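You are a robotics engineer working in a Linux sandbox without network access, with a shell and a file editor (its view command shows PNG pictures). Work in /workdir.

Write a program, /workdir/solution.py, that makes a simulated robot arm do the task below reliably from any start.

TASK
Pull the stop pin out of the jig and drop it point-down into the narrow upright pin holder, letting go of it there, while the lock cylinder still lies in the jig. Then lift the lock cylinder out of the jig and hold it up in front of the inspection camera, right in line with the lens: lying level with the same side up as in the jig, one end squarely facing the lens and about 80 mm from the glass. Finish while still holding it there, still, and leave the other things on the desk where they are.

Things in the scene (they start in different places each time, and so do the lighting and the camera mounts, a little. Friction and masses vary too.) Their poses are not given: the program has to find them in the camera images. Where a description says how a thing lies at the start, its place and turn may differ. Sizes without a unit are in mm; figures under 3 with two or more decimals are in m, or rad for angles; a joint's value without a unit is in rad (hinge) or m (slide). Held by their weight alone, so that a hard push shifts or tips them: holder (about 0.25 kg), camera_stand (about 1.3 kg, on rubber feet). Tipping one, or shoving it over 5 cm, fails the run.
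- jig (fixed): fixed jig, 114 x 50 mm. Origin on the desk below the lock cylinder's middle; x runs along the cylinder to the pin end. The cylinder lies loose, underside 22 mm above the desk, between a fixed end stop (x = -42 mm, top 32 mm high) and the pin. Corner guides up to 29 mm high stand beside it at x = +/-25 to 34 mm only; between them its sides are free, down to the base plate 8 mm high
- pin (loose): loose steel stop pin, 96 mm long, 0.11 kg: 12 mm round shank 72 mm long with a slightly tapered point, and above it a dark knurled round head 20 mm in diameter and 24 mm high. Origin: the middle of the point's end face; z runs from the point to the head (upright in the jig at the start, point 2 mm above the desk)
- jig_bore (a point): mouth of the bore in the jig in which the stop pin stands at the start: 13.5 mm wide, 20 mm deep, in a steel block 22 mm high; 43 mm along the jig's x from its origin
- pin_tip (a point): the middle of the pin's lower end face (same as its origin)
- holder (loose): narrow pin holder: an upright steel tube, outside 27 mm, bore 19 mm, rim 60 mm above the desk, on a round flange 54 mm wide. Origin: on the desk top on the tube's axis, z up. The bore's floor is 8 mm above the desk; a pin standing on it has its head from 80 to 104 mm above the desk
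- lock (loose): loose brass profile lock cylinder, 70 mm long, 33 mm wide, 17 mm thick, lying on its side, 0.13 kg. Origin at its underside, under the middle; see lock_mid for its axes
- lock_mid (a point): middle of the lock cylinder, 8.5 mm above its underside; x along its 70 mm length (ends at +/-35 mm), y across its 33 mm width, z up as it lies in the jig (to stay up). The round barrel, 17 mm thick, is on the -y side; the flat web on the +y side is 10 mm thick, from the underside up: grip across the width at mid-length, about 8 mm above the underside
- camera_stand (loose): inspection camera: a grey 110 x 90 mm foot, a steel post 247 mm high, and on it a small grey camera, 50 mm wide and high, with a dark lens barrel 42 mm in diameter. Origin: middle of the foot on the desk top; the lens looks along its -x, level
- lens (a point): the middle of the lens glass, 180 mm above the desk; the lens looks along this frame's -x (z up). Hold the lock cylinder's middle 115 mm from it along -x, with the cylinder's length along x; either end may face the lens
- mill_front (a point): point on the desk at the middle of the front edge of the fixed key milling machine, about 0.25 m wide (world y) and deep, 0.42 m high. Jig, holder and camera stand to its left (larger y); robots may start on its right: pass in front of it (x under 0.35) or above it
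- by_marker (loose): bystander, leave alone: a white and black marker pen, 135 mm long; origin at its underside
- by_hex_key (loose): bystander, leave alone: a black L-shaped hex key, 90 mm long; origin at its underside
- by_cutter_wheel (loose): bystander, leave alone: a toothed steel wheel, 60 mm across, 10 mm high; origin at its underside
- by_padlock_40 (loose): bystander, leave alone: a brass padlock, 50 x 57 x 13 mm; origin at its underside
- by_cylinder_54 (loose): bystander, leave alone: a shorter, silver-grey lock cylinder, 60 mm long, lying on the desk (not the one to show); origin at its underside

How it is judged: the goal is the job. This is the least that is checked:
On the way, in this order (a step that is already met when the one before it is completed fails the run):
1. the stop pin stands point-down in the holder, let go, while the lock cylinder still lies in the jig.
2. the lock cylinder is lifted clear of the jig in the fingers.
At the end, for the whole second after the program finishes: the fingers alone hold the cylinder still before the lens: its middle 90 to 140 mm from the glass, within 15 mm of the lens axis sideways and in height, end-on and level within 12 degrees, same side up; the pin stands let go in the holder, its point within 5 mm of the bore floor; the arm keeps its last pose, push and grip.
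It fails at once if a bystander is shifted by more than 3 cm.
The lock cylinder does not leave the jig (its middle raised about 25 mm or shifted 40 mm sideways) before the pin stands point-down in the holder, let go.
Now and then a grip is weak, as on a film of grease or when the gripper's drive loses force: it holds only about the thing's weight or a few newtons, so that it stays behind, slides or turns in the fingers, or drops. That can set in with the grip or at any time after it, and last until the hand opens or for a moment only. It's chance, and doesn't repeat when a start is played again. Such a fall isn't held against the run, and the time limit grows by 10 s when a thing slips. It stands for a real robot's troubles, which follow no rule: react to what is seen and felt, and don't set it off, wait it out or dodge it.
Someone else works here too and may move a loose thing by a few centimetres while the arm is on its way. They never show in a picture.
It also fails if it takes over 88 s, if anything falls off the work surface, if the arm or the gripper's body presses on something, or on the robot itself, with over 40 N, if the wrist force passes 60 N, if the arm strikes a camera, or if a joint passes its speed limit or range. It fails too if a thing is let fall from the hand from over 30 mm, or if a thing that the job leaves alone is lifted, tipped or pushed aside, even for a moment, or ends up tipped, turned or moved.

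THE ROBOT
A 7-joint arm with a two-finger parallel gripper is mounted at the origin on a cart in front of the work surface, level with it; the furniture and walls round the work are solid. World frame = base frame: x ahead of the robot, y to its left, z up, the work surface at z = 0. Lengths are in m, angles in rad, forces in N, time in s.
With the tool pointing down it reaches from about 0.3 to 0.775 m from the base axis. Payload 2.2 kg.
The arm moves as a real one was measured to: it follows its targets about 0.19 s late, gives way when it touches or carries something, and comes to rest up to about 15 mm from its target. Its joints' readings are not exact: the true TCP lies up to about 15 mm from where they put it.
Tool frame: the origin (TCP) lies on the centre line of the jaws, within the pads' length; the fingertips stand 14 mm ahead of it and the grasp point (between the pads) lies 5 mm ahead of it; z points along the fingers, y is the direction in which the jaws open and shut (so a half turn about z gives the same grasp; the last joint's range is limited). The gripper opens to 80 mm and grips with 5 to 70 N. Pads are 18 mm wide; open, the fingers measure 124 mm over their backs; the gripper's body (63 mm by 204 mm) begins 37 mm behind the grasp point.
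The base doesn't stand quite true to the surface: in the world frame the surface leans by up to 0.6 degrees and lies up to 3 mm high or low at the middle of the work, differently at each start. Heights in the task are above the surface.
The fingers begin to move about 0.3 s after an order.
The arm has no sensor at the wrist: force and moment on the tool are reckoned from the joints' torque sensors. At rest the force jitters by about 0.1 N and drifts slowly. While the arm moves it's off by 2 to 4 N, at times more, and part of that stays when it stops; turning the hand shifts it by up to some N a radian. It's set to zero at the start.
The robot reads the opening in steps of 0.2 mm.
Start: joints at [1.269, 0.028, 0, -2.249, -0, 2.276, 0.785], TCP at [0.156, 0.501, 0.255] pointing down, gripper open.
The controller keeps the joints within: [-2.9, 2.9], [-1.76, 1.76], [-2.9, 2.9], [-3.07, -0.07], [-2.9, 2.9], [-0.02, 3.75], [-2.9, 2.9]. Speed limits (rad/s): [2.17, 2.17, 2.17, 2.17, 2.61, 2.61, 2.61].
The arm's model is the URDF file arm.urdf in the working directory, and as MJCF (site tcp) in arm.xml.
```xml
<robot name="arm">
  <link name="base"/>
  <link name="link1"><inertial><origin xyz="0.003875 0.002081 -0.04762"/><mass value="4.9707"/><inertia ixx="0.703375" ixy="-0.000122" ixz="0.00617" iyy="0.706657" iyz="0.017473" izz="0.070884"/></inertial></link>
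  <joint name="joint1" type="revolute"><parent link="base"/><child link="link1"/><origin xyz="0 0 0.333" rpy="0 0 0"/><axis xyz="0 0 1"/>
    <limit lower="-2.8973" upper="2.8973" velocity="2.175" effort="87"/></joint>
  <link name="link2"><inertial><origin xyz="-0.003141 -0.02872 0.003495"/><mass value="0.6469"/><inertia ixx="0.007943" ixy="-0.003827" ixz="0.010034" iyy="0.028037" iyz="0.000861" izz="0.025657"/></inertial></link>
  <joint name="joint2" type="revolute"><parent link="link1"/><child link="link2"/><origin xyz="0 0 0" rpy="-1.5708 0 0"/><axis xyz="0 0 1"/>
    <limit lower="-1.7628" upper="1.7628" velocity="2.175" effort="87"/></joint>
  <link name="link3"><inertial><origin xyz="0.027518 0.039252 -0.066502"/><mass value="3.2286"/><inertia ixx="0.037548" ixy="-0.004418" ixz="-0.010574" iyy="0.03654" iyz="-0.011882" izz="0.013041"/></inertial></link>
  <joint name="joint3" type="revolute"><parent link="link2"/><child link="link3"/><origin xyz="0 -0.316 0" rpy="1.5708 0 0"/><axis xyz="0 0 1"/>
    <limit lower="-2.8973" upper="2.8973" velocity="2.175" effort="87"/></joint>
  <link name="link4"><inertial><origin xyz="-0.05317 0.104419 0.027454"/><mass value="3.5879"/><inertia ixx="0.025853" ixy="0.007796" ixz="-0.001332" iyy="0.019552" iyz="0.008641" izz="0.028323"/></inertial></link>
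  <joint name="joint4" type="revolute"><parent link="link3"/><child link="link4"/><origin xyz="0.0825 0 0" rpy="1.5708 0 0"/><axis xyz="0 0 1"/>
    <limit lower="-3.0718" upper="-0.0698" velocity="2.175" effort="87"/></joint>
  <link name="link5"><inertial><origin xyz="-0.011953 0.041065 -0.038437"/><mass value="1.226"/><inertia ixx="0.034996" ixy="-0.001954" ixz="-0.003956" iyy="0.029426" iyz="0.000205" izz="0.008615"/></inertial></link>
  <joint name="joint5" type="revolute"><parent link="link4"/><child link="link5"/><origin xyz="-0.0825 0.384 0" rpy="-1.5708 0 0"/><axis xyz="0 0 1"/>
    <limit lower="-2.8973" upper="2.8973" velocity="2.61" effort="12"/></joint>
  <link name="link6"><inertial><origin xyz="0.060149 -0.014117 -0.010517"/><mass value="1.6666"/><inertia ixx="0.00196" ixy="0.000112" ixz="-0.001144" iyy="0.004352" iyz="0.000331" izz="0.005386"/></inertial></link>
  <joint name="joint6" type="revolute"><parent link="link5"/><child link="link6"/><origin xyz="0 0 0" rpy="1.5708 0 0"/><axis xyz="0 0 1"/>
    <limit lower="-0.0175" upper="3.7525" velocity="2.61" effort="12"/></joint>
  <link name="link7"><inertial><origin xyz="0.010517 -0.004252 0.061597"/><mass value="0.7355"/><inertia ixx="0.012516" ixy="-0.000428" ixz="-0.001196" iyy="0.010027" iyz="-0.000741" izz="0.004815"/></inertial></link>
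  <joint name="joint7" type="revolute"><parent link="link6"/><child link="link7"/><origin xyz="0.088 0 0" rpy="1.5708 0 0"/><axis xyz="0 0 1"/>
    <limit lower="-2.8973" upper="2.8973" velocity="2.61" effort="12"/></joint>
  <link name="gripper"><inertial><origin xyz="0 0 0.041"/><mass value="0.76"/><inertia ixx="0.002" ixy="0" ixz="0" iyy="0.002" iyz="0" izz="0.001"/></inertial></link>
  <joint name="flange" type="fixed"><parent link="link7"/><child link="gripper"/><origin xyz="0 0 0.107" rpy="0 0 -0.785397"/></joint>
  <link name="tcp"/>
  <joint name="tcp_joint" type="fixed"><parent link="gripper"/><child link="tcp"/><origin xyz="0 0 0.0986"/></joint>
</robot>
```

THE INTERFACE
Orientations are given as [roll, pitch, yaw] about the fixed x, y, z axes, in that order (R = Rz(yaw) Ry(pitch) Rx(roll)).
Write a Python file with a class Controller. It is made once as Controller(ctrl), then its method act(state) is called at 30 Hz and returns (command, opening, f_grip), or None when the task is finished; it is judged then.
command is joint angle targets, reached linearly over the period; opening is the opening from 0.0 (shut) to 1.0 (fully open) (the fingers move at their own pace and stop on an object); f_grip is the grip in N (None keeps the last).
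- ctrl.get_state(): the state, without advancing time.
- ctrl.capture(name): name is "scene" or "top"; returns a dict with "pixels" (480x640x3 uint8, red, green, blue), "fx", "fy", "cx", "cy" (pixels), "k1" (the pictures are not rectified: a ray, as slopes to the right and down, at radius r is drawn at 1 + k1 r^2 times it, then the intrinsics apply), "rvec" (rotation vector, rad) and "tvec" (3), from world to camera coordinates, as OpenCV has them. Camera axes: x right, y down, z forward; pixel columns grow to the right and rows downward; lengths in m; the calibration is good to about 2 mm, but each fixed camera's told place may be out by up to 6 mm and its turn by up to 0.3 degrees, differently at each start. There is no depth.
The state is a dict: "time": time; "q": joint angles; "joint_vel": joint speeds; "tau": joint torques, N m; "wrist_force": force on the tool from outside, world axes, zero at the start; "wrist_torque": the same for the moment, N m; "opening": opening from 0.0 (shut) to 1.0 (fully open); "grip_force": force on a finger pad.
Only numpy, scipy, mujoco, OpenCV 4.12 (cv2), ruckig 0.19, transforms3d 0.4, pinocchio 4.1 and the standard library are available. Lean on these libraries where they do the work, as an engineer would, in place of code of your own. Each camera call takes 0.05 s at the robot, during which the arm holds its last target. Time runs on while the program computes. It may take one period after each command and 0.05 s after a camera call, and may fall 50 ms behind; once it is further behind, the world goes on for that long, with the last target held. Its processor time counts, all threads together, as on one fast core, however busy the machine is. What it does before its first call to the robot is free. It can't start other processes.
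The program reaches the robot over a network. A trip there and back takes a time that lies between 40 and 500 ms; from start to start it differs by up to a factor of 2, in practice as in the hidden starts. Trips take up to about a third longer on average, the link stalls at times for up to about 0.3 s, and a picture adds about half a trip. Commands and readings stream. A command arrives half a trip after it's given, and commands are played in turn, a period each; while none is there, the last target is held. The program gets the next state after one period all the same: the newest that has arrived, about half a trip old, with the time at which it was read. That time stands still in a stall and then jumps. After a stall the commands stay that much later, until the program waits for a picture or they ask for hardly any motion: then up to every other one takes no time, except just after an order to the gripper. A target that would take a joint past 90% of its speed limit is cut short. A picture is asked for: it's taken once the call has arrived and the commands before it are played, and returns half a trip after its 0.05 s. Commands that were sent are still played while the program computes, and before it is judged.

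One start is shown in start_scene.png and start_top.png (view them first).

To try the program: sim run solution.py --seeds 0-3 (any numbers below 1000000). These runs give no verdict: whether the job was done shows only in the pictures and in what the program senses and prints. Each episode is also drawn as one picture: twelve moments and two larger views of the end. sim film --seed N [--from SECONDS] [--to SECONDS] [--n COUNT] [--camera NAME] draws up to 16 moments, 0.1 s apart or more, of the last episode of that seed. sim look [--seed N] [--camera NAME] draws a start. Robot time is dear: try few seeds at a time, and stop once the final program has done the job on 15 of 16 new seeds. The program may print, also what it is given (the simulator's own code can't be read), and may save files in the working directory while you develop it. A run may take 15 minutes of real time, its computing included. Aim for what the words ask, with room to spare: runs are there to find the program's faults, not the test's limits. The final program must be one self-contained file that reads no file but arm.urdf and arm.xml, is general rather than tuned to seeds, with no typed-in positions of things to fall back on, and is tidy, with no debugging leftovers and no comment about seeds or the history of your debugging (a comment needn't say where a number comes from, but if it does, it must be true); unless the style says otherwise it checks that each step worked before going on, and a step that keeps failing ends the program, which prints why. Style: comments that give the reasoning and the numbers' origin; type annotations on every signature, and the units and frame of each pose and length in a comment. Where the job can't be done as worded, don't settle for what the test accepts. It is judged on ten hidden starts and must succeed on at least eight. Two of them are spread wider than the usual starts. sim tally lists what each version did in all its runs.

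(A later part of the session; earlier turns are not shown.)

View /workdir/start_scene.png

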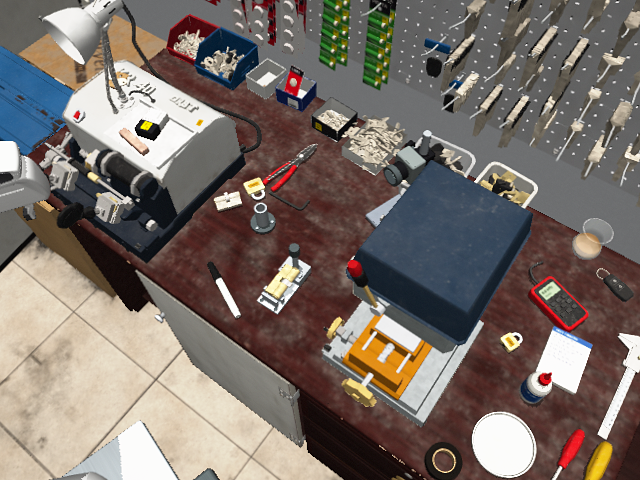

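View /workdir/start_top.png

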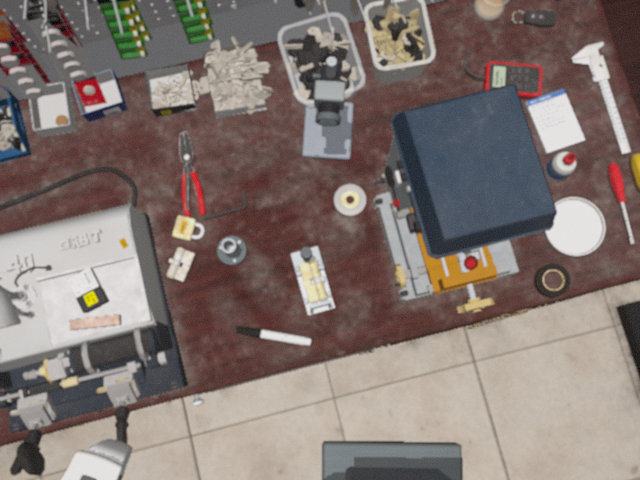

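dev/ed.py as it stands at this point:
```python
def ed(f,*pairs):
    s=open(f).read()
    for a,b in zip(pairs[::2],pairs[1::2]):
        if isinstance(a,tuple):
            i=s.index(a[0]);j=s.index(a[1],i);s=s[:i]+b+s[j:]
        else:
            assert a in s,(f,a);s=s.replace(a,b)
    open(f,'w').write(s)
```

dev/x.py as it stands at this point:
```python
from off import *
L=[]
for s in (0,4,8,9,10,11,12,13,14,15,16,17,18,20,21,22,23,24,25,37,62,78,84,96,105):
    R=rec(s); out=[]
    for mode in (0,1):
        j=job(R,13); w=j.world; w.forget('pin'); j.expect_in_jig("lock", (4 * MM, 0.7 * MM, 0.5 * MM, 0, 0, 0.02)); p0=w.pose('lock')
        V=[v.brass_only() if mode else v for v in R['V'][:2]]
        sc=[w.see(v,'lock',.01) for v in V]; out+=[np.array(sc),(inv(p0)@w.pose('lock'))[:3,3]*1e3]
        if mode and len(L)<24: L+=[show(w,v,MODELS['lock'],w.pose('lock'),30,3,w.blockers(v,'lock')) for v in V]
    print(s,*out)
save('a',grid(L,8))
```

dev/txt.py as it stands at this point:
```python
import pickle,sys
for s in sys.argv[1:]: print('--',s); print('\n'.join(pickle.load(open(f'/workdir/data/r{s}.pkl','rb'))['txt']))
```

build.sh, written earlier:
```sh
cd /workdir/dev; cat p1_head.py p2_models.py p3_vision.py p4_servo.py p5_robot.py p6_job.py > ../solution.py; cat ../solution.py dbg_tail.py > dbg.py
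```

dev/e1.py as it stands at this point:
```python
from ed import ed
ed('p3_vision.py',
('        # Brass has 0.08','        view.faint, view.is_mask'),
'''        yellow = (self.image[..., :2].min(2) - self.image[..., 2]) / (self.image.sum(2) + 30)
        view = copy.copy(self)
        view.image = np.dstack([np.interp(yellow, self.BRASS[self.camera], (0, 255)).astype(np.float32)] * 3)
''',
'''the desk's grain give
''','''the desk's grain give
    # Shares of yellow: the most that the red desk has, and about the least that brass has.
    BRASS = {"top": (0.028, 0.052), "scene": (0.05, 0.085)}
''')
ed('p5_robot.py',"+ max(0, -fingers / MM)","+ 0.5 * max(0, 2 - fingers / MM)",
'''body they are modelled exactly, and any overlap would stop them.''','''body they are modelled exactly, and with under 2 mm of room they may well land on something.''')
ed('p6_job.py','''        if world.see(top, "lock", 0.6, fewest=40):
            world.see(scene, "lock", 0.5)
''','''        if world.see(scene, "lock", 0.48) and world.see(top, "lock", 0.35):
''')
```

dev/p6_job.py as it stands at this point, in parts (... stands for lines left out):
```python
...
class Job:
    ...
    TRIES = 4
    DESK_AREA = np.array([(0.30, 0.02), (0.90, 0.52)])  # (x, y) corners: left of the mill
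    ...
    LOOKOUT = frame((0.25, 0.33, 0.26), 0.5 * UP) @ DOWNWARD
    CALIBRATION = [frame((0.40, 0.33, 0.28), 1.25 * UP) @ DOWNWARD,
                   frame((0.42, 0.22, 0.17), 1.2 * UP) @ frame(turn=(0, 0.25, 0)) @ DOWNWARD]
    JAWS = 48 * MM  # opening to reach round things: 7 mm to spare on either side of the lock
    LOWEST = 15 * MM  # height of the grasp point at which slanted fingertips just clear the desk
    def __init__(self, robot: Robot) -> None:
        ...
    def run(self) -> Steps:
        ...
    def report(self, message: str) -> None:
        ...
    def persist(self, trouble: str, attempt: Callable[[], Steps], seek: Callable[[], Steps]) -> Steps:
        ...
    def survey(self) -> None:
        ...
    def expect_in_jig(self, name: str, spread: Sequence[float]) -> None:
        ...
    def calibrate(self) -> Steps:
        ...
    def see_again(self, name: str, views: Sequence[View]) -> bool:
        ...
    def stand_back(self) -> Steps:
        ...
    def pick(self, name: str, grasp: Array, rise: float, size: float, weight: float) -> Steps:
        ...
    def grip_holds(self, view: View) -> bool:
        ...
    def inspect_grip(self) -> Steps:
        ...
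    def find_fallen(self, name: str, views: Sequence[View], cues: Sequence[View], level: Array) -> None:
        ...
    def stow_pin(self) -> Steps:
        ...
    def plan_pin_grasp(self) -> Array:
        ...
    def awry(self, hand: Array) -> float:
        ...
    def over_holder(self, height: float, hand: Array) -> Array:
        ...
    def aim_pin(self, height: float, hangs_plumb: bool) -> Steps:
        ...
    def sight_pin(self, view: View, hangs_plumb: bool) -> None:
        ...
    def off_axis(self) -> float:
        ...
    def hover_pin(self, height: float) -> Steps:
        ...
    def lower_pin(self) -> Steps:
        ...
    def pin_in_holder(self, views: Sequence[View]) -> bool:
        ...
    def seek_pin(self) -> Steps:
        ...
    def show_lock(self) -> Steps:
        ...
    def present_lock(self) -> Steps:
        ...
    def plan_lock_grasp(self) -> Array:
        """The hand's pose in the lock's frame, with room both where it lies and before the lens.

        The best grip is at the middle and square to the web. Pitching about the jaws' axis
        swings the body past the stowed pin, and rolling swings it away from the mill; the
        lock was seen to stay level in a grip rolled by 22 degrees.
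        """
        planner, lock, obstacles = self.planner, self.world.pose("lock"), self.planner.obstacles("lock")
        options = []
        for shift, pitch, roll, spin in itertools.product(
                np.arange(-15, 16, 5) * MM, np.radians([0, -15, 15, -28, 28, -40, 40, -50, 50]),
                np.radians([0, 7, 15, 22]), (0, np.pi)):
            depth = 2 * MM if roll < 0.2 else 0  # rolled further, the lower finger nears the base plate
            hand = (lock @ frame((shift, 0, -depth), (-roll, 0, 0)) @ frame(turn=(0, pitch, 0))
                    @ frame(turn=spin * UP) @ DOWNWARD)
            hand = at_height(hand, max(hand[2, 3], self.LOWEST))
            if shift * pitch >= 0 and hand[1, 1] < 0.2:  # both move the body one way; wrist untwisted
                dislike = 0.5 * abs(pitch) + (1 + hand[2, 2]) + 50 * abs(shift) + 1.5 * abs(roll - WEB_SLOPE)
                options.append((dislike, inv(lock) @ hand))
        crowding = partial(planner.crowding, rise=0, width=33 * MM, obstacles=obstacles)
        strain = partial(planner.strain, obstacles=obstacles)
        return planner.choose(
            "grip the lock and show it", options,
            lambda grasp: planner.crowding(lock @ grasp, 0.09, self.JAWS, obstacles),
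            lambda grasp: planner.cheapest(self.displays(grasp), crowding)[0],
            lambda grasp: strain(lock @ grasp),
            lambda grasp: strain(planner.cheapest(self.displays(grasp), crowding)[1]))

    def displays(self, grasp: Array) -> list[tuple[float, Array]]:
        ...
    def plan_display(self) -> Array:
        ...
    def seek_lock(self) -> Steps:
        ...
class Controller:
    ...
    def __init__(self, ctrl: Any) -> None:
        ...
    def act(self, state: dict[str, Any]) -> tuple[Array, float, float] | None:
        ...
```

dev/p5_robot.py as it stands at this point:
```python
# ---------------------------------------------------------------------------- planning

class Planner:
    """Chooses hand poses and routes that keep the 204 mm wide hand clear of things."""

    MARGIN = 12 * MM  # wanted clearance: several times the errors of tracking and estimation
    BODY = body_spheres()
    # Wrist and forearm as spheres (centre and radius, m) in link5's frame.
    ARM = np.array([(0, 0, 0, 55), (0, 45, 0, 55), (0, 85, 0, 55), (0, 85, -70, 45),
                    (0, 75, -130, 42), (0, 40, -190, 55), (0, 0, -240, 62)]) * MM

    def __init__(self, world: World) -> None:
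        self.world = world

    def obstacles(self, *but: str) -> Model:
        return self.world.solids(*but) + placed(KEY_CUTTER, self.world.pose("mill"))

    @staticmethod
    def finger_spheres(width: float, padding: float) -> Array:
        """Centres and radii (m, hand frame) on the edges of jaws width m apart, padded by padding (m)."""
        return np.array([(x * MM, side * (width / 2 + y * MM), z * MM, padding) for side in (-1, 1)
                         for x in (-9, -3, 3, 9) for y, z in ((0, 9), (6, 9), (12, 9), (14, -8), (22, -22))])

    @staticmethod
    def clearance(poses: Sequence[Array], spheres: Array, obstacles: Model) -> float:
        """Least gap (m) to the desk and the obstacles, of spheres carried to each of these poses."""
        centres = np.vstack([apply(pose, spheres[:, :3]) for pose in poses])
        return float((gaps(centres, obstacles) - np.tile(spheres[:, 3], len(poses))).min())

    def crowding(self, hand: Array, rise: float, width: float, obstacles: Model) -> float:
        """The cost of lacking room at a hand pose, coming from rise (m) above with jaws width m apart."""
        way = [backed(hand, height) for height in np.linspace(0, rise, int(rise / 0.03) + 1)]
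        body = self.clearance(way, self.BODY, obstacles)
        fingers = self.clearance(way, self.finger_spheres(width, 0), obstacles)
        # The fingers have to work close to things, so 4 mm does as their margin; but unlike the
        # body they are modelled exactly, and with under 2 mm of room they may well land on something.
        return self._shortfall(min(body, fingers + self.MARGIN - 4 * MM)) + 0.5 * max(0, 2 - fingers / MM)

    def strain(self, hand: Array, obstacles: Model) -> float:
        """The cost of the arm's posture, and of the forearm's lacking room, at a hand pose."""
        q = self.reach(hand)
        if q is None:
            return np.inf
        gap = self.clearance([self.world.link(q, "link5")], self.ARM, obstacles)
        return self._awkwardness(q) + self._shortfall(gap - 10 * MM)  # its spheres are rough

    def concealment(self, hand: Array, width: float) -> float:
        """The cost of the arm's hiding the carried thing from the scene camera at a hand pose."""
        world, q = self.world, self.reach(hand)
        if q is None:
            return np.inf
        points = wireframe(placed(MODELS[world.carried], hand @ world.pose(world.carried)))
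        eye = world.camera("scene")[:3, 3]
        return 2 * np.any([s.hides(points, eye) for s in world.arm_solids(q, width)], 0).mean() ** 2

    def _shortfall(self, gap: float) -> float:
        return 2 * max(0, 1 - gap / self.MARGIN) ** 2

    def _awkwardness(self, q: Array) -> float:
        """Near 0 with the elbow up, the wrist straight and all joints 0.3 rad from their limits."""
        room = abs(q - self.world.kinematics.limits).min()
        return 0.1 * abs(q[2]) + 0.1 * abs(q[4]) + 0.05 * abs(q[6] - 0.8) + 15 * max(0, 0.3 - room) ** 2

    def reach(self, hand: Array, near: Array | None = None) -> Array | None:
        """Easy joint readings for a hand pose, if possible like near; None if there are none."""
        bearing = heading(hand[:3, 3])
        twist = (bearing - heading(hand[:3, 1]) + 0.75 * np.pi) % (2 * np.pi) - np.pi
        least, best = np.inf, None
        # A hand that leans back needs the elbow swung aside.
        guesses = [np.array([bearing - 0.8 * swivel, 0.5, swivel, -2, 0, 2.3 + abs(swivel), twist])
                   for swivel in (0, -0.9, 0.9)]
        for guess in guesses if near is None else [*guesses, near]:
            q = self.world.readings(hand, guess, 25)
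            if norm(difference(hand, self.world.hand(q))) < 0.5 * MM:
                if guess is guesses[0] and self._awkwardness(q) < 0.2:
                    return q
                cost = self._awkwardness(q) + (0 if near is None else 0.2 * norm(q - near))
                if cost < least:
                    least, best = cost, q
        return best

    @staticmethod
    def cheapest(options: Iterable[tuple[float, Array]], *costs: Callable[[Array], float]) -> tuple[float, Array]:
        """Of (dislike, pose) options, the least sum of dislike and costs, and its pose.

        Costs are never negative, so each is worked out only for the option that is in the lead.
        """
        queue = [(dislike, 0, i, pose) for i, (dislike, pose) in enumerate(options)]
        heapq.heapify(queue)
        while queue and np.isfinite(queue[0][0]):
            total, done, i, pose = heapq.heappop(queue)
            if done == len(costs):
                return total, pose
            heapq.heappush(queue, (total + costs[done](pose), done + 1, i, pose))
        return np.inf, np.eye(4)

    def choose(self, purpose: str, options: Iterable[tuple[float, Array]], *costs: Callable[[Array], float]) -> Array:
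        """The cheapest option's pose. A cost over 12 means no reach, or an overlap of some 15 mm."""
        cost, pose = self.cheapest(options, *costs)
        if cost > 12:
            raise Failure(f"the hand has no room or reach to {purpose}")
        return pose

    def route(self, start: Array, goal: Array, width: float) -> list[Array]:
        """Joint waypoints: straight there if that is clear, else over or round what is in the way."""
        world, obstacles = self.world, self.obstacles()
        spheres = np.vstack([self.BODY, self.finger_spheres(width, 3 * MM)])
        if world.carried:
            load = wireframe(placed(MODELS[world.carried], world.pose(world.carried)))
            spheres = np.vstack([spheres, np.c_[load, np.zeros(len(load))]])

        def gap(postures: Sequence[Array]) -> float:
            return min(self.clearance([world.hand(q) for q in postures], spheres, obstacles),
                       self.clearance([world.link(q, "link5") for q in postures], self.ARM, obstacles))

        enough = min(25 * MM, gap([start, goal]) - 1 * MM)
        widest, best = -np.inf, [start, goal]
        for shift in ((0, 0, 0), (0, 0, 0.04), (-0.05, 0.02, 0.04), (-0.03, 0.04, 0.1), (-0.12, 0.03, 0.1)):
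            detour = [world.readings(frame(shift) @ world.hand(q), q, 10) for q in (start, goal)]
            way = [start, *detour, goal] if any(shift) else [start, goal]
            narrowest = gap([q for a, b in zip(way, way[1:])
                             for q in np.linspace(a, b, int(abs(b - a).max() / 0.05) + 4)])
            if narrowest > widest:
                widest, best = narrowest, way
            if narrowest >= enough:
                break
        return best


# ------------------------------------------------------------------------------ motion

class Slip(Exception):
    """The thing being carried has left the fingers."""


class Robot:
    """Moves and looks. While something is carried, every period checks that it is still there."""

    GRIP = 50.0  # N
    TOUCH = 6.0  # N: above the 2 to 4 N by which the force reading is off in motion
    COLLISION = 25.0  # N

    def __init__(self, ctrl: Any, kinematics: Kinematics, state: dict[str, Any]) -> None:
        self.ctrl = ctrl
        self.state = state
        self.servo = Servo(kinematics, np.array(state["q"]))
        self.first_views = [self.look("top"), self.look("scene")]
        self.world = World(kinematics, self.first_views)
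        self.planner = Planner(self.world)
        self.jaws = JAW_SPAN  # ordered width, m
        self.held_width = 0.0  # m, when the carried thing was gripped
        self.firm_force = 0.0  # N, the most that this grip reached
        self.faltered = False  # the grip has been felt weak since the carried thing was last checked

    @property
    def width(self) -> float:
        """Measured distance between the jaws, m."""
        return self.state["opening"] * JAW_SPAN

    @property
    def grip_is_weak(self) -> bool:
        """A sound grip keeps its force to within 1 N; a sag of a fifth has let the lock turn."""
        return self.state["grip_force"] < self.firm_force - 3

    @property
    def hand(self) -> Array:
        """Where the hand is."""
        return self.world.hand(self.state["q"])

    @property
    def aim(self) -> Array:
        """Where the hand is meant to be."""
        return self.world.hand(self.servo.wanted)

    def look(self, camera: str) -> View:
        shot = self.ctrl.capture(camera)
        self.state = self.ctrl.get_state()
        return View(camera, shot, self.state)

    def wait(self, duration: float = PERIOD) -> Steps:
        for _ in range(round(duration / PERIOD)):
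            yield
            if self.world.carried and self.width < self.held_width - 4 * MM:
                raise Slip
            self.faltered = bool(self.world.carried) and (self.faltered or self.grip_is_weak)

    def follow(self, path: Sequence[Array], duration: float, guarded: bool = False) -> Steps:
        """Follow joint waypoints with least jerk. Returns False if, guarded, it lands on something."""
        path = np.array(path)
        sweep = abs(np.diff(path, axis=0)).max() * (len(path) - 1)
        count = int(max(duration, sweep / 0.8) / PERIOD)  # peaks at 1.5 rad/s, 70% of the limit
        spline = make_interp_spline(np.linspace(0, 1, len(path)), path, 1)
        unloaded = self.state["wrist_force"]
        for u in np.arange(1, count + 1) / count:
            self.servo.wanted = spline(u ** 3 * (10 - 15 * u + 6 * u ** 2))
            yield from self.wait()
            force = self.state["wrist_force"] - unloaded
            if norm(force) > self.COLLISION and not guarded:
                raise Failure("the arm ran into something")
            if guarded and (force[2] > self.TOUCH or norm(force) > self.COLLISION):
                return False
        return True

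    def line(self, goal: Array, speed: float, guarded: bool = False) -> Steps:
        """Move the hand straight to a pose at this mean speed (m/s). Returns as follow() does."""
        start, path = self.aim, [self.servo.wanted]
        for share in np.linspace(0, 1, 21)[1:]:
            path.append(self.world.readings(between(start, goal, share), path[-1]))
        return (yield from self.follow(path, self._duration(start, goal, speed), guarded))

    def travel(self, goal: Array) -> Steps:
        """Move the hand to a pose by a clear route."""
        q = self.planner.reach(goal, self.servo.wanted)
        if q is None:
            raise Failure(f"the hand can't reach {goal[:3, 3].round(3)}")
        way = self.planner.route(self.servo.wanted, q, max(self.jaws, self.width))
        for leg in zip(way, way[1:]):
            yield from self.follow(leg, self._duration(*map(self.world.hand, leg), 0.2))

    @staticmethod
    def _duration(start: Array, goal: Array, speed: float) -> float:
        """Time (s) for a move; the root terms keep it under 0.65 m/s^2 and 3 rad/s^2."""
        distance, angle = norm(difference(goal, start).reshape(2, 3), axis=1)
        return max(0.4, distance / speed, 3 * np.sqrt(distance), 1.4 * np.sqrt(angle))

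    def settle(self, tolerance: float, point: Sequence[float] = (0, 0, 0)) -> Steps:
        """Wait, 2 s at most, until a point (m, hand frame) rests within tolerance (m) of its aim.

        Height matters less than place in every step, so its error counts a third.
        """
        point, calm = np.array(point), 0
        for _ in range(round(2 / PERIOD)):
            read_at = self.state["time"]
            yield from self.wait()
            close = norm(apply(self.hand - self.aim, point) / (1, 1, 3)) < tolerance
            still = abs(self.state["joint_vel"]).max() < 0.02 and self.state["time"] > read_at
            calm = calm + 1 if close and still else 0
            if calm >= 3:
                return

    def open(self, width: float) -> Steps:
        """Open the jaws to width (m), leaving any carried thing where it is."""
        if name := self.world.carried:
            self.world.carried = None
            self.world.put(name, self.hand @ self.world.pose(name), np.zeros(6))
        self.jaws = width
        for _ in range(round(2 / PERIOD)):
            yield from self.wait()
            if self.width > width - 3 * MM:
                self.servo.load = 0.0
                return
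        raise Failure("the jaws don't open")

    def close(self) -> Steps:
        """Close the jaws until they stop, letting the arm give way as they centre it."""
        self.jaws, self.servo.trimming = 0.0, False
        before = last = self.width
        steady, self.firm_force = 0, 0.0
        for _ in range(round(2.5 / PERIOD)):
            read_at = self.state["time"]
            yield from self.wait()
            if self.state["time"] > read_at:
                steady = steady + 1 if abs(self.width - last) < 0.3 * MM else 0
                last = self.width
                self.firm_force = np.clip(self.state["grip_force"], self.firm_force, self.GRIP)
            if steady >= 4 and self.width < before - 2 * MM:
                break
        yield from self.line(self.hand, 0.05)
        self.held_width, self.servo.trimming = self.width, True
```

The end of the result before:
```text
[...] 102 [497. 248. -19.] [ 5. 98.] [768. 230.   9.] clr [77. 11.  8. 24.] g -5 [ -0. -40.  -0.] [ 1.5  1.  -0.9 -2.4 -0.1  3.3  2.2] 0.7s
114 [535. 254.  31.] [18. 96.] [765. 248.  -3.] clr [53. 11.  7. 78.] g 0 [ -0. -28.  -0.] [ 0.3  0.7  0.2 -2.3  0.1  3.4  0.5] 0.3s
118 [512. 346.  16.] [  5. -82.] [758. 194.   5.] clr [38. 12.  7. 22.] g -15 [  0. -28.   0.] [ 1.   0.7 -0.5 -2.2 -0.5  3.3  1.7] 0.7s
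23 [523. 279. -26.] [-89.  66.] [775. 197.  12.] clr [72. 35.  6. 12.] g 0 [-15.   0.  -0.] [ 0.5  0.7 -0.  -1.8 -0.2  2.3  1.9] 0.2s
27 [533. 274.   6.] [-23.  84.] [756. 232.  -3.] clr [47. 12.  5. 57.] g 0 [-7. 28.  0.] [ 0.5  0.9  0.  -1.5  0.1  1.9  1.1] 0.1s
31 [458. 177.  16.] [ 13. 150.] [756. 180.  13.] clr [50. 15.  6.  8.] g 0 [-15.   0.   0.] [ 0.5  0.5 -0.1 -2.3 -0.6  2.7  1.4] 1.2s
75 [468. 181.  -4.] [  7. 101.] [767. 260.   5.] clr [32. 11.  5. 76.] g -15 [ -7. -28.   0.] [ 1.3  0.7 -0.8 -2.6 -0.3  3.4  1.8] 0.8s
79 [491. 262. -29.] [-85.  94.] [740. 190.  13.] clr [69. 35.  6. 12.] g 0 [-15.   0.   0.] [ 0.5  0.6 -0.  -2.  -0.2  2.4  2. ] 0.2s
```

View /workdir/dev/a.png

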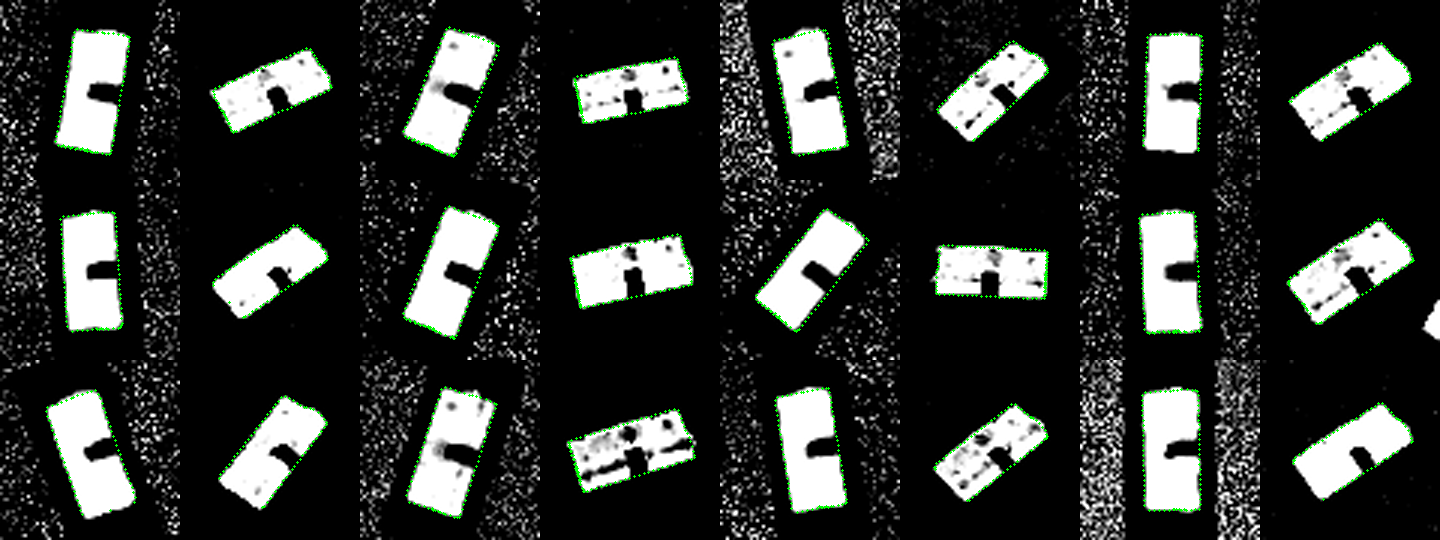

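```bash
cd /workdir/dev && cat > e1.py <<'E'
from ed import ed
ed('p3_vision.py',
'''        view.image = np.dstack([np.interp(yellow, self.BRASS[self.camera], (0, 255)).astype(np.float32)] * 3)
''','''        mask = np.interp(cv2.medianBlur(yellow, 3), self.BRASS[self.camera], (0, 255))
        view.image = np.dstack([mask.astype(np.float32)] * 3)
''',"(0.028, 0.052)","(0.033, 0.056)")
ed('p6_job.py','''            lambda grasp: planner.crowding(lock @ grasp, 0.09, self.JAWS, obstacles),
''','''            lambda grasp: max(crowding(lock @ grasp), crowding(lock @ grasp, rise=0.09, width=self.JAWS)),
''','world.see(top, "lock", 0.35)','world.see(top, "lock", 0.4)')
E
python e1.py; sh build.sh; python x.py | cut -d']' -f3- | tr '\n' ' '; for i in 0 1 2 3; do python mc2.py $i 0 > mc$i.txt 2>&1 & done; wait; cat mc0.txt mc1.txt mc2.txt mc3.txt; cat t4.py
```

```text
 [0.69 0.72] [0.76 0.11 0.07]  [0.67 0.68] [ 0.61 -0.01 -0.01]  [0.66 0.72] [ 0.91  0.04 -0.01]  [0.66 0.71] [-0.57 -0.03 -0.02]  [0.69 0.72] [ 0.85  0.1  -0.09]  [0.71 0.71] [0.74 0.01 0.06]  [0.67 0.7 ] [0.99 0.05 0.05]  [0.69 0.72] [ 0.67  0.03 -0.03]  [0.73 0.76] [-0.23  0.   -0.15]  [0.67 0.58] [0.33 0.09 0.04]  [0.72 0.69] [0.48 0.16 0.02]  [0.71 0.71] [-0.03 -0.1   0.02]  [0.71 0.66] [ 0.18 -0.   -0.01]  [0.73 0.6 ] [ 0.46  0.09 -0.03]  [0.7  0.69] [ 0.38  0.05 -0.03]  [0.67 0.68] [0.11 0.08 0.05]  [0.7  0.69] [0.29 0.04 0.  ]  [0.56 0.6 ] [ 0.38  0.07 -0.08]  [0.72 0.75] [0.16 0.01 0.08]  [0.68 0.71] [-0.2   0.   -0.04]  [0.63 0.69] [0.74 0.01 0.01]  [0.51 0.46] [1.18 0.12 0.  ]  [0.73 0.74] [ 0.41  0.03 -0.07]  [0.66 0.73] [0.42 0.02 0.01]  [0.68 0.7 ] [-0.05 -0.03 -0.1 ] 32 [524. 230.   6.] [-17. 108.] [747. 256. -11.] clr [64. 12.  8. 60.] g 0 [-0. 28.  0.] [ 0.4  0.8  0.  -1.7  0.1  2.   1. ] 0.3s
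56 [466. 203.  26.] [57. 93.] [750. 186.   9.] clr [69. 22.  9.  8.] g 0 [-7.  0.  0.] [ 0.4  0.5 -0.  -2.3 -0.3  2.8  1. ] 0.1s
60 [488. 294.  26.] [-10.  88.] [719. 246. -15.] clr [59. 11.  8. 37.] g 0 [-0. 40.  0.] [ 0.5  0.9  0.  -1.4  0.   1.6  0.8] 0.5s
76 [457. 135.  16.] [ 42. 243.] [760. 180.  13.] clr [22. 28.  3. 12.] g 0 [-22.   0.   0.] [ 0.4  0.4 -0.1 -2.4 -0.8  2.6  1.6] 1.0s
84 [501. 268.  36.] [ 1. 85.] [739. 174.  -3.] clr [62.  9.  7. 39.] g -15 [  0. -28.   0.] [ 0.2  0.6  0.2 -2.4  0.1  3.5  0.5] 1.3s
96 [460. 307.  31.] [-5. 84.] [718. 232.   5.] clr [50.  3.  7. 68.] g -15 [ -0. -28.  -0.] [ 0.7  0.6 -0.1 -2.5 -0.   3.5  0.9] 1.3s
100 [523. 152.  -9.] [-71. 209.] [763. 166.   1.] clr [13. 36.  9.  8.] g 0 [-7.  0.  0.] [ 0.3  0.5 -0.  -2.2 -0.2  2.7  1.4] 0.2s
112 [480. 207. -14.] [89. 78.] [761. 172.  13.] clr [51. 28.  3.  9.] g 0 [-22.   0.   0.] [ 0.5  0.6 -0.  -2.1 -0.4  2.4  1.8] 1.4s
29 [448. 219. -14.] [ 42. 129.] [734. 180.  17.] clr [72. 11.  3.  7.] g 0 [-22.   0.   0.] [ 0.6  0.5 -0.  -2.2 -0.4  2.4  1.9] 1.3s
37 [493. 282.   1.] [ 8. 96.] [720. 206.  -7.] clr [50. 11.  5. 92.] g -5 [ -7. -40.  -0.] [ 1.5  1.  -0.9 -2.4 -0.1  3.4  1.9] 0.8s
105 [502. 271.  13.] [-5. 82.] [758. 202.  10.] clr [62. 12.  3. 18.] g 10 [-15.  40.   0.] [ 0.5  1.  -0.  -1.3 -0.   1.5  1.2] 0.9s
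34 [445. 237.  11.] [ 59. 116.] [780. 213.  17.] clr [83. 25.  6. 13.] g 0 [-15.   0.   0.] [ 0.6  0.5 -0.  -2.3 -0.5  2.6  1.5] 0.2s
38 [489. 238.  16.] [21. 86.] [698. 221.  13.] clr [26. 10.  5. 46.] g 0 [ -7. -28.   0.] [ 1.1  0.7 -0.6 -2.4 -0.4  3.5  1.5] 0.5s
50 [486. 316.  11.] [ 6. 92.] [765. 270.   1.] clr [70.  9.  8. 89.] g -10 [  0. -28.  -0.] [ 1.1  0.7 -0.6 -2.3 -0.6  3.4  1.9] 1.2s
54 [456. 195. -19.] [-35.  90.] [776. 179.   5.] clr [43. 13.  4.  9.] g 0 [-15.  15.  -0.] [ 0.4  0.6 -0.  -2.1 -0.   2.3  1.6] 0.2s
62 [471. 271.   1.] [-22. 128.] [781. 137.   5.] clr [82. 12.  1. -9.] g 5 [-22.  15.  -0.] [ 0.6  0.7 -0.  -1.8 -0.2  2.1  1.5] 2.1s
78 [500. 292.  11.] [-3. 98.] [780. 201.  13.] clr [63. 10.  3. 10.] g -15 [-15. -40.   0.] [ 1.6  1.  -0.9 -2.4 -0.1  3.5  1.7] 1.2s
102 [497. 248. -19.] [ 5. 98.] [768. 230.   9.] clr [77. 11.  8. 24.] g -5 [ -0. -40.  -0.] [ 1.5  1.  -0.9 -2.4 -0.1  3.3  2.2] 0.8s
114 [535. 254.  31.] [18. 96.] [765. 248.  -3.] clr [53. 11.  7. 78.] g 0 [ -0. -28.  -0.] [ 0.3  0.7  0.2 -2.3  0.1  3.4  0.5] 0.4s
118 [512. 346.  16.] [  5. -82.] [758. 194.   5.] clr [38.  8.  8. 20.] g -10 [  0. -28.   0.] [ 1.   0.7 -0.4 -2.2 -0.5  3.3  1.7] 1.0s
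23 [523. 279. -26.] [-89.  66.] [775. 197.  12.] clr [72. 35.  6. 12.] g 0 [-15.   0.  -0.] [ 0.5  0.7 -0.  -1.8 -0.2  2.3  1.9] 0.2s
27 [533. 274.   6.] [-23.  84.] [756. 232.  -3.] clr [47. 12.  5. 57.] g 0 [-7. 28.  0.] [ 0.5  0.9  0.  -1.5  0.1  1.9  1.1] 0.2s
31 [458. 177.  16.] [ 13. 150.] [756. 180.  13.] clr [50. 15.  6.  8.] g 0 [-15.   0.   0.] [ 0.5  0.5 -0.1 -2.3 -0.6  2.7  1.4] 1.4s
75 [468. 181.  -4.] [  7. 101.] [767. 260.   5.] clr [32. 10.  3. 81.] g -5 [-15. -40.   0.] [ 1.6  1.  -0.9 -2.6 -0.   3.5  1.8] 1.1s
79 [491. 262. -29.] [-85.  94.] [740. 190.  13.] clr [69. 35.  6. 12.] g 0 [-15.   0.   0.] [ 0.5  0.6 -0.  -2.  -0.2  2.4  2. ] 0.2s
from ov import *
L=[]
for s in (0,4,8,9,10,11,12,13,14,15,16,17,18,62,78,84,96,105):
  R=rec(s);ks=[k for k,o in enumerate(R['obs']) if o[5][4]=='lock' and o[1]=='stand' and R['V'][o[0]].camera=='scene'];k=ks[0];v=R['V'][R['obs'][k][0]];o=[]
  vm=copy.copy(v);vm.is_mask=True
  for vv in (vm,v.brass_only()):
    w=wat(R,k);g=w.pose('lock');w.put("lock", g, (2 * MM, 1 * MM, 4 * MM, 0.02, 0.15, 0));n=len(w.edges(vv,placed(MODELS['lock'],w.hand(v.q)@g),w.blockers(v,'lock'))[0]);sc=w.see(vv,'lock',0);d=w.x[w.slots['lock']];o+=[round(sc,2),d[:3]*1e3,round(np.degrees(d[4]),1)]
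  print(s,n,*o);L.append(show(w,vv,MODELS['lock'],w.hand(v.q)@w.pose('lock'),22,6,w.blockers(v,'lock')))
save('a',grid(L,6))
```

```bash
cd /workdir/dev && cat > e1.py <<'E'
from ed import ed
ed('p3_vision.py',"(0.05, 0.085)","(0.042, 0.075)")
ed('p5_robot.py','''        return np.array([(x * MM, side * (width / 2 + y * MM), z * MM, padding) for side in (-1, 1)
                         for x in (-9, -3, 3, 9) for y, z in ((0, 9), (6, 9), (12, 9), (14, -8), (22, -22))])
''','''        profile = ((0, -6), (0, 2), (0, 9), (6, 9), (12, 9), (14, -8), (22, -22))  # mm: from the pad's face, z
        return np.array([(x * MM, side * (width / 2 + y * MM), z * MM, padding)
                         for side in (-1, 1) for x in (-9, -3, 3, 9) for y, z in profile])
''')
E
python e1.py; sh build.sh; python x.py | cut -d']' -f3- | tr '\n' ' '; for i in 0 1 2 3; do python mc2.py $i 0 > mc$i.txt 2>&1 & done; wait; echo; cat mc0.txt mc1.txt mc2.txt mc3.txt | grep -v "g 0"; python t4.py
```

View /workdir/dev/a.png

```text
 [0.69 0.72] [0.72 0.11 0.08]  [0.67 0.69] [ 0.55 -0.01  0.01]  [0.66 0.71] [ 0.92  0.04 -0.  ]  [0.66 0.72] [-0.56 -0.03 -0.01]  [0.69 0.72] [ 0.91  0.1  -0.07]  [0.71 0.71] [0.71 0.01 0.06]  [0.67 0.7 ] [0.98 0.05 0.06]  [0.69 0.73] [ 0.64  0.04 -0.02]  [0.73 0.78] [-0.2  -0.   -0.15]  [0.67 0.64] [0.25 0.08 0.04]  [0.72 0.73] [0.54 0.15 0.03]  [0.71 0.71] [ 0.05 -0.1   0.03]  [0.71 0.66] [ 0.1  -0.01 -0.  ]  [0.73 0.64] [ 0.41  0.09 -0.02]  [0.7  0.69] [ 0.35  0.05 -0.02]  [0.67 0.69] [0.07 0.08 0.05]  [0.7 0.7] [0.18 0.04 0.02]  [0.56 0.63] [ 0.42  0.07 -0.08]  [0.72 0.75] [0.19 0.01 0.08]  [0.68 0.73] [-0.17 -0.   -0.04]  [0.63 0.73] [0.75 0.   0.  ]  [0.51 0.56] [ 1.17  0.11 -0.02]  [0.73 0.75] [ 0.45  0.03 -0.05]  [0.66 0.74] [0.44 0.02 0.02]  [0.68 0.71] [ 0.02 -0.03 -0.1 ] 
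84 [501. 268.  36.] [ 1. 85.] [739. 174.  -3.] clr [62. 11.  3. 10.] g 10 [-0. 40.  0.] [ 0.5  1.  -0.  -1.4 -0.1  1.6  0.7] 1.3s
96 [460. 307.  31.] [-5. 84.] [718. 232.   5.] clr [50.  3.  3. 68.] g -15 [ -0. -28.  -0.] [ 0.7  0.6 -0.1 -2.5 -0.   3.5  0.9] 1.3s
37 [493. 282.   1.] [ 8. 96.] [720. 206.  -7.] clr [50. 11.  5. 92.] g -5 [ -7. -40.  -0.] [ 1.5  1.  -0.9 -2.4 -0.1  3.4  1.9] 0.8s
105 [502. 271.  13.] [-5. 82.] [758. 202.  10.] clr [62.  7.  3. 19.] g 5 [-15.  40.   0.] [ 0.5  1.  -0.  -1.3 -0.   1.6  1.2] 1.0s
50 [486. 316.  11.] [ 6. 92.] [765. 270.   1.] clr [70.  9.  5. 89.] g -10 [  0. -28.  -0.] [ 1.1  0.7 -0.6 -2.3 -0.6  3.4  1.9] 1.1s
62 [471. 271.   1.] [-22. 128.] [781. 137.   5.] clr [82. 12.  1. -9.] g 5 [-22.  15.  -0.] [ 0.6  0.7 -0.  -1.8 -0.2  2.1  1.5] 2.2s
78 [500. 292.  11.] [-3. 98.] [780. 201.  13.] clr [63.  5.  3. 10.] g -10 [-15. -40.   0.] [ 1.6  1.  -0.9 -2.4 -0.1  3.5  1.7] 1.4s
102 [497. 248. -19.] [ 5. 98.] [768. 230.   9.] clr [77. 11.  8. 24.] g -5 [ -0. -40.  -0.] [ 1.5  1.  -0.9 -2.4 -0.1  3.3  2.2] 0.9s
118 [512. 346.  16.] [  5. -82.] [758. 194.   5.] clr [38.  8.  5. 20.] g -10 [  0. -28.   0.] [ 1.   0.7 -0.4 -2.2 -0.5  3.3  1.7] 1.1s
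75 [468. 181.  -4.] [  7. 101.] [767. 260.   5.] clr [32. 10.  3. 81.] g -5 [-15. -40.   0.] [ 1.6  1.  -0.9 -2.6 -0.   3.5  1.8] 1.1s
0 22 0.62 [ 5.45 -0.6   1.23] -10.5 0.45 [-0.79 -0.08 -1.86] -4.8
4 35 0.79 [ 1.76 -0.38 -1.41] -1.7 0.76 [ 0.44 -0.34 -2.53] -1.8
8 35 0.8 [ 2.11 -0.47 -0.63] -2.7 0.8 [ 1.29 -0.5  -1.84] -1.6
9 36 0.68 [ 1.97 -0.39 -0.76] -1.2 0.76 [ 0.3  -0.41 -2.95] -1.4
10 35 0.79 [ 1.79 -0.49 -0.15] 0.0 0.85 [ 1.7  -0.6  -0.28] 0.4
11 28 0.87 [ 0.49 -0.62 -4.82] -6.6 0.85 [-0.69 -0.62 -6.51] -5.0
12 35 0.86 [ 0.43  0.02 -0.3 ] -2.1 0.8 [-0.79 -0.01 -1.22] -1.2
13 36 0.83 [ 1.4  -0.35 -1.63] -1.3 0.8 [ 0.73 -0.38 -1.97] -0.3
14 46 0.81 [ 2.68 -0.6  -3.89] -0.5 0.72 [ 2.09 -0.52 -3.29] -2.4
15 33 0.84 [ 1.17 -0.54 -1.99] -1.6 0.83 [ 0.27 -0.55 -2.54] -2.4
16 36 0.68 [ 1.34 -0.23 -1.76] -1.5 0.76 [ 0.88 -0.27 -2.13] -2.3
17 35 0.71 [ 2.38 -0.24 -1.25] -4.3 0.78 [ 1.12 -0.33 -2.65] -1.5
18 35 0.7 [-1.01 -0.08 -3.05] -0.7 0.79 [-1.12 -0.12 -3.2 ] -1.2
62 38 0.76 [ 2.14 -0.71 -3.27] -0.6 0.81 [ 1.43 -0.67 -3.15] -0.7
78 46 0.88 [ 1.58 -0.64 -1.92] 3.5 0.85 [ 0.87 -0.45 -1.51] 1.8
84 44 0.86 [ 2.3  -0.22  0.19] 3.8 0.8 [ 0.69 -0.04  0.41] 1.6
96 38 0.85 [ 1.7  -0.3  -0.58] 1.9 0.8 [ 1.14 -0.3  -0.76] 1.8
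105 13 0.0 [0. 0. 0.] 0.0 0.0 [0. 0. 0.] 0.0
```

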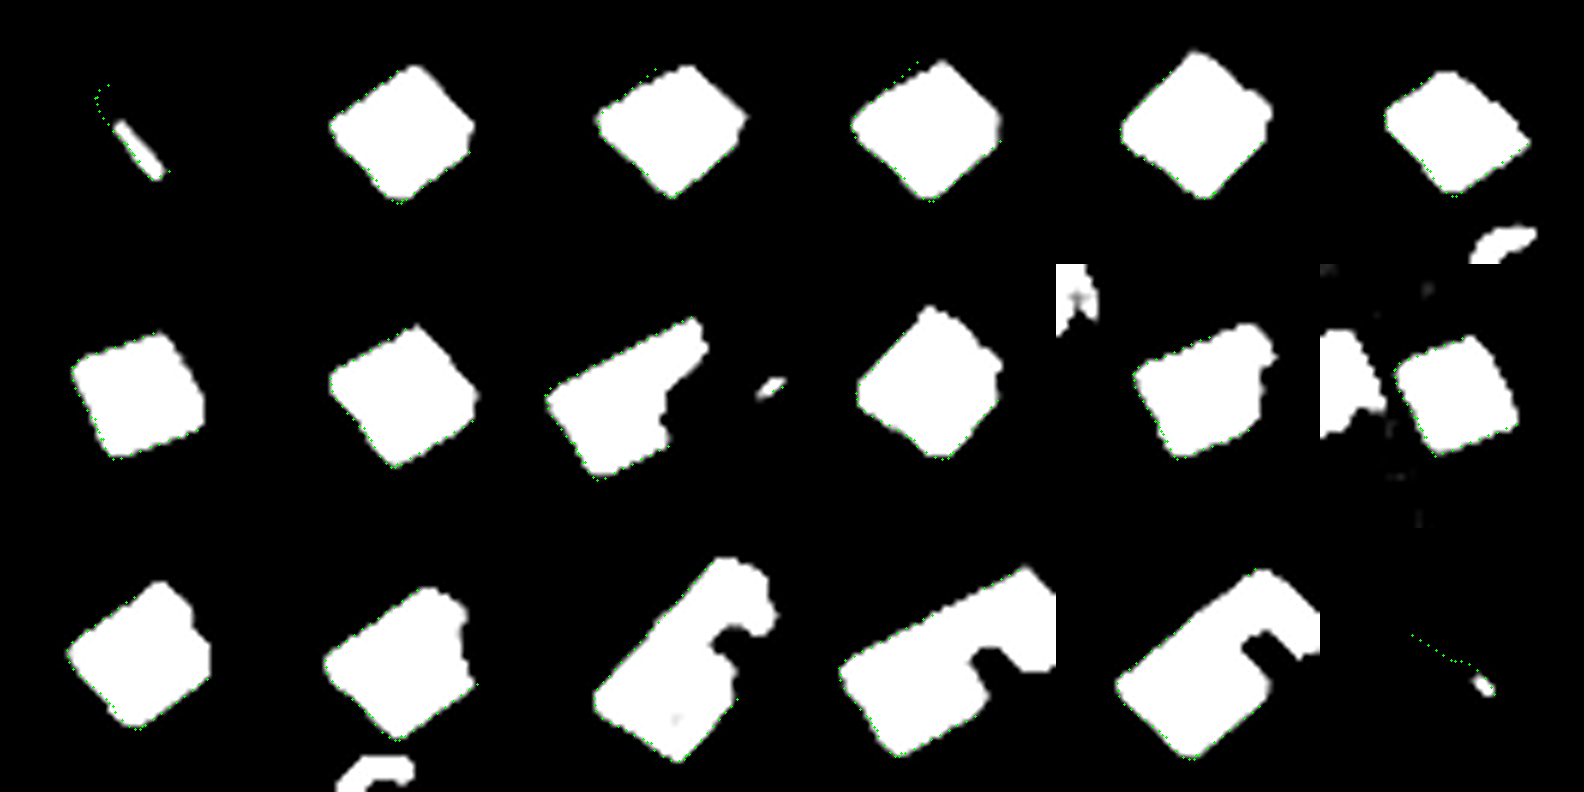

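```bash
cd /workdir/dev && sh goi.sh 20-22 "WHAT='pin';SPAN=(1.3,2.6)"; python txt.py 20 21 22 | grep "refit\|pick\|^--\| lock \| pin "
```

```text
seed 20: ran (20.45 s, 3.99 s of it while the program computed)
  peaks (forces smoothed over 0.04 s; joint_speed as a share of its limit): {'wrist_N': 1.68, 'joint_speed': 0.58}; upsets: ['holder was moved 26 mm at 3.3 s']
    inject pin 12.1 [516.6 287.3 178.2]
     13.1 s  the holder has moved by 32 mm
     13.3 s  the pin slipped from the fingers
     17.5 s  the pin has fallen to [508. 341.   4.] mm
    Giving up: the hand has no room or reach to grip the pin
seed 21: ran (45.51 s, 7.37 s of it while the program computed)
  peaks (forces smoothed over 0.04 s; joint_speed as a share of its limit): {'wrist_N': 9.43, 'joint_speed': 0.44}
    inject pin 11.8 [552.1 157.  178.5]
     12.7 s  the pin slipped from the fingers
     17.0 s  the pin has fallen to [587. 199.   7.] mm
     23.7 s  the hand landed on something on its way to the pin
     27.4 s  the pin has fallen to [586. 199.   7.] mm
     33.9 s  the hand landed on something on its way to the pin
     37.6 s  the pin has fallen to [587. 199.   7.] mm
     44.1 s  the hand landed on something on its way to the pin
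    Giving up: the arm ran into something
seed 22: ran (47.93 s, 4.58 s of it while the program computed)
  peaks (forces smoothed over 0.04 s; joint_speed as a share of its limit): {'wrist_N': 3.57, 'joint_speed': 0.59}
    inject pin 12.0 [546.1 210.3 178.1]
     13.0 s  the pin slipped from the fingers
     17.0 s  the pin has fallen to [545. 257.   3.] mm
     24.9 s  poor grip on the pin: 17.7 mm, 40 N
    Giving up: the pin's point doesn't find the holder's bore
seed 20 drawn, picture: /workdir/pics/film_56_20.png
seed 21 drawn, picture: /workdir/pics/film_56_21.png
seed 22 drawn, picture: /workdir/pics/film_56_22.png
3 run
-- 20
  6.1 pick pin [-0.  0. 83.] rpy [ 0.   0.  61.4] clear 74.8 [ 0.5  0.5 -0.  -2.  -0.   2.6  0.2]
 10.0 picked True width 17.7 49.94124982506037 [0.2 0.  0.4]
 13.1 #8 scene pin 0.17 n=49 NO [427.2 389.1  97.6] d [0. 0. 0.] [0. 0. 0.]
 13.3 ** the pin slipped from the fingers
 17.5 #10 scene pin 0.08 n=53 NO [401.3 406.    8. ] d [0. 0. 0.] [0. 0. 0.]
 17.5 #10 scene pin 0.15 n=73 NO [528.1 270.2   2. ] d [0. 0. 0.] [0. 0. 0.]
 17.3 #9 top pin 0.65 n=98 ok [507.2 341.2   4.9] d [-0.1 -1.3  1.6] [-1.1 -0.7 -1.2]
 17.5 #10 scene pin 0.61 n=106 ok [507.8 341.    4.4] d [ 0.6 -0.2 -0.5] [-1.4 -1.   0. ]
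 17.5 ** the pin has fallen to [508. 341.   4.] mm
-- 21
  5.8 pick pin [-0.  0. 83.] rpy [ 0.   0.  67.1] clear 13.6 [ 0.3  0.5 -0.  -2.1 -0.   2.6 -0.1]
 10.1 picked True width 17.7 49.960825480520725 [0.1 0.  0.6]
 12.7 ** the pin slipped from the fingers
 17.0 #9 scene pin 0.11 n=70 NO [552.8 156.7   2. ] d [0. 0. 0.] [0. 0. 0.]
 16.8 #8 top pin 0.51 n=106 ok [586.7 198.9   7.6] d [-0.8  0.7 -0.4] [ 0.2 -0.1 -0.9]
 17.0 #9 scene pin 0.58 n=119 ok [586.7 198.8   7.1] d [ 0.1 -0.  -0.5] [ 0.3 -0.2  0.1]
 17.0 ** the pin has fallen to [587. 199.   7.] mm
 17.0 pick pin [-7.   0.  83.1] rpy [ 0.   1.4 55.2] clear -8.3 [ 0.4  0.9 -0.  -1.6 -0.   2.4  0.2]
 23.7 picked False width 48.1 0.0 [633.8 266.8  14.9]
 27.4 #13 scene pin 0.08 n=70 NO [552.5 156.4   2. ] d [0. 0. 0.] [0. 0. 0.]
 27.2 #12 top pin 0.51 n=106 ok [586.4 198.6   7.5] d [-1.1  0.4 -0.5] [ 0.2 -0.1 -1. ]
 27.4 #13 scene pin 0.57 n=119 ok [586.4 198.6   7.4] d [ 0. -0. -0.] [ 0.2 -0.1  0.1]
 27.4 ** the pin has fallen to [586. 199.   7.] mm
 27.4 pick pin [-7.   0.  83.1] rpy [ 0.   1.6 55.1] clear -8.4 [ 0.4  0.9 -0.  -1.6 -0.   2.4  0.2]
 33.9 picked False width 48.1 0.0 [633.8 266.6  15. ]
 37.6 #17 scene pin 0.08 n=70 NO [552.5 156.4   2. ] d [0. 0. 0.] [0. 0. 0.]
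 37.5 #16 top pin 0.52 n=106 ok [586.5 198.6   7.3] d [-1.   0.4 -0.7] [ 0.4 -0.3 -0.9]
 37.6 #17 scene pin 0.58 n=119 ok [586.5 198.6   7. ] d [ 0.  -0.  -0.3] [ 0.2 -0.1  0.1]
 37.6 ** the pin has fallen to [587. 199.   7.] mm
 37.6 pick pin [-7.   0.  83.1] rpy [ 0.   1.3 55.2] clear -8.3 [ 0.4  0.9 -0.  -1.6 -0.   2.4  0.2]
 44.1 picked False width 48.1 0.0 [633.8 266.8  15. ]
-- 22
  6.5 pick pin [-0. -0. 83.] rpy [ 0.   0.  48.5] clear 50.7 [ 0.4  0.5 -0.  -2.1 -0.   2.6  0.3]
 10.5 picked True width 17.7 49.938676469027996 [0.1 0.  0.9]
 13.0 ** the pin slipped from the fingers
 17.0 #9 scene pin 0.10 n=71 NO [546.9 210.6   2. ] d [0. 0. 0.] [0. 0. 0.]
 16.9 #8 top pin 0.65 n=98 ok [544.5 257.2   4.2] d [-1.  -0.7  0.9] [-1.1 -0.2 -0.8]
 17.0 #9 scene pin 0.59 n=114 ok [544.8 257.1   3.2] d [ 0.3 -0.1 -1. ] [-1.1 -0.3 -0. ]
 17.0 ** the pin has fallen to [545. 257.   3.] mm
 17.0 pick pin [-3.5  0.  83.4] rpy [  0.1   9.2 103.2] clear 22.4 [ 0.6  0.7 -0.  -1.8 -0.2  2.5 -0.2]
 26.9 picked True width 17.7 49.998556561768055 [-0.   0.   0.9]
```

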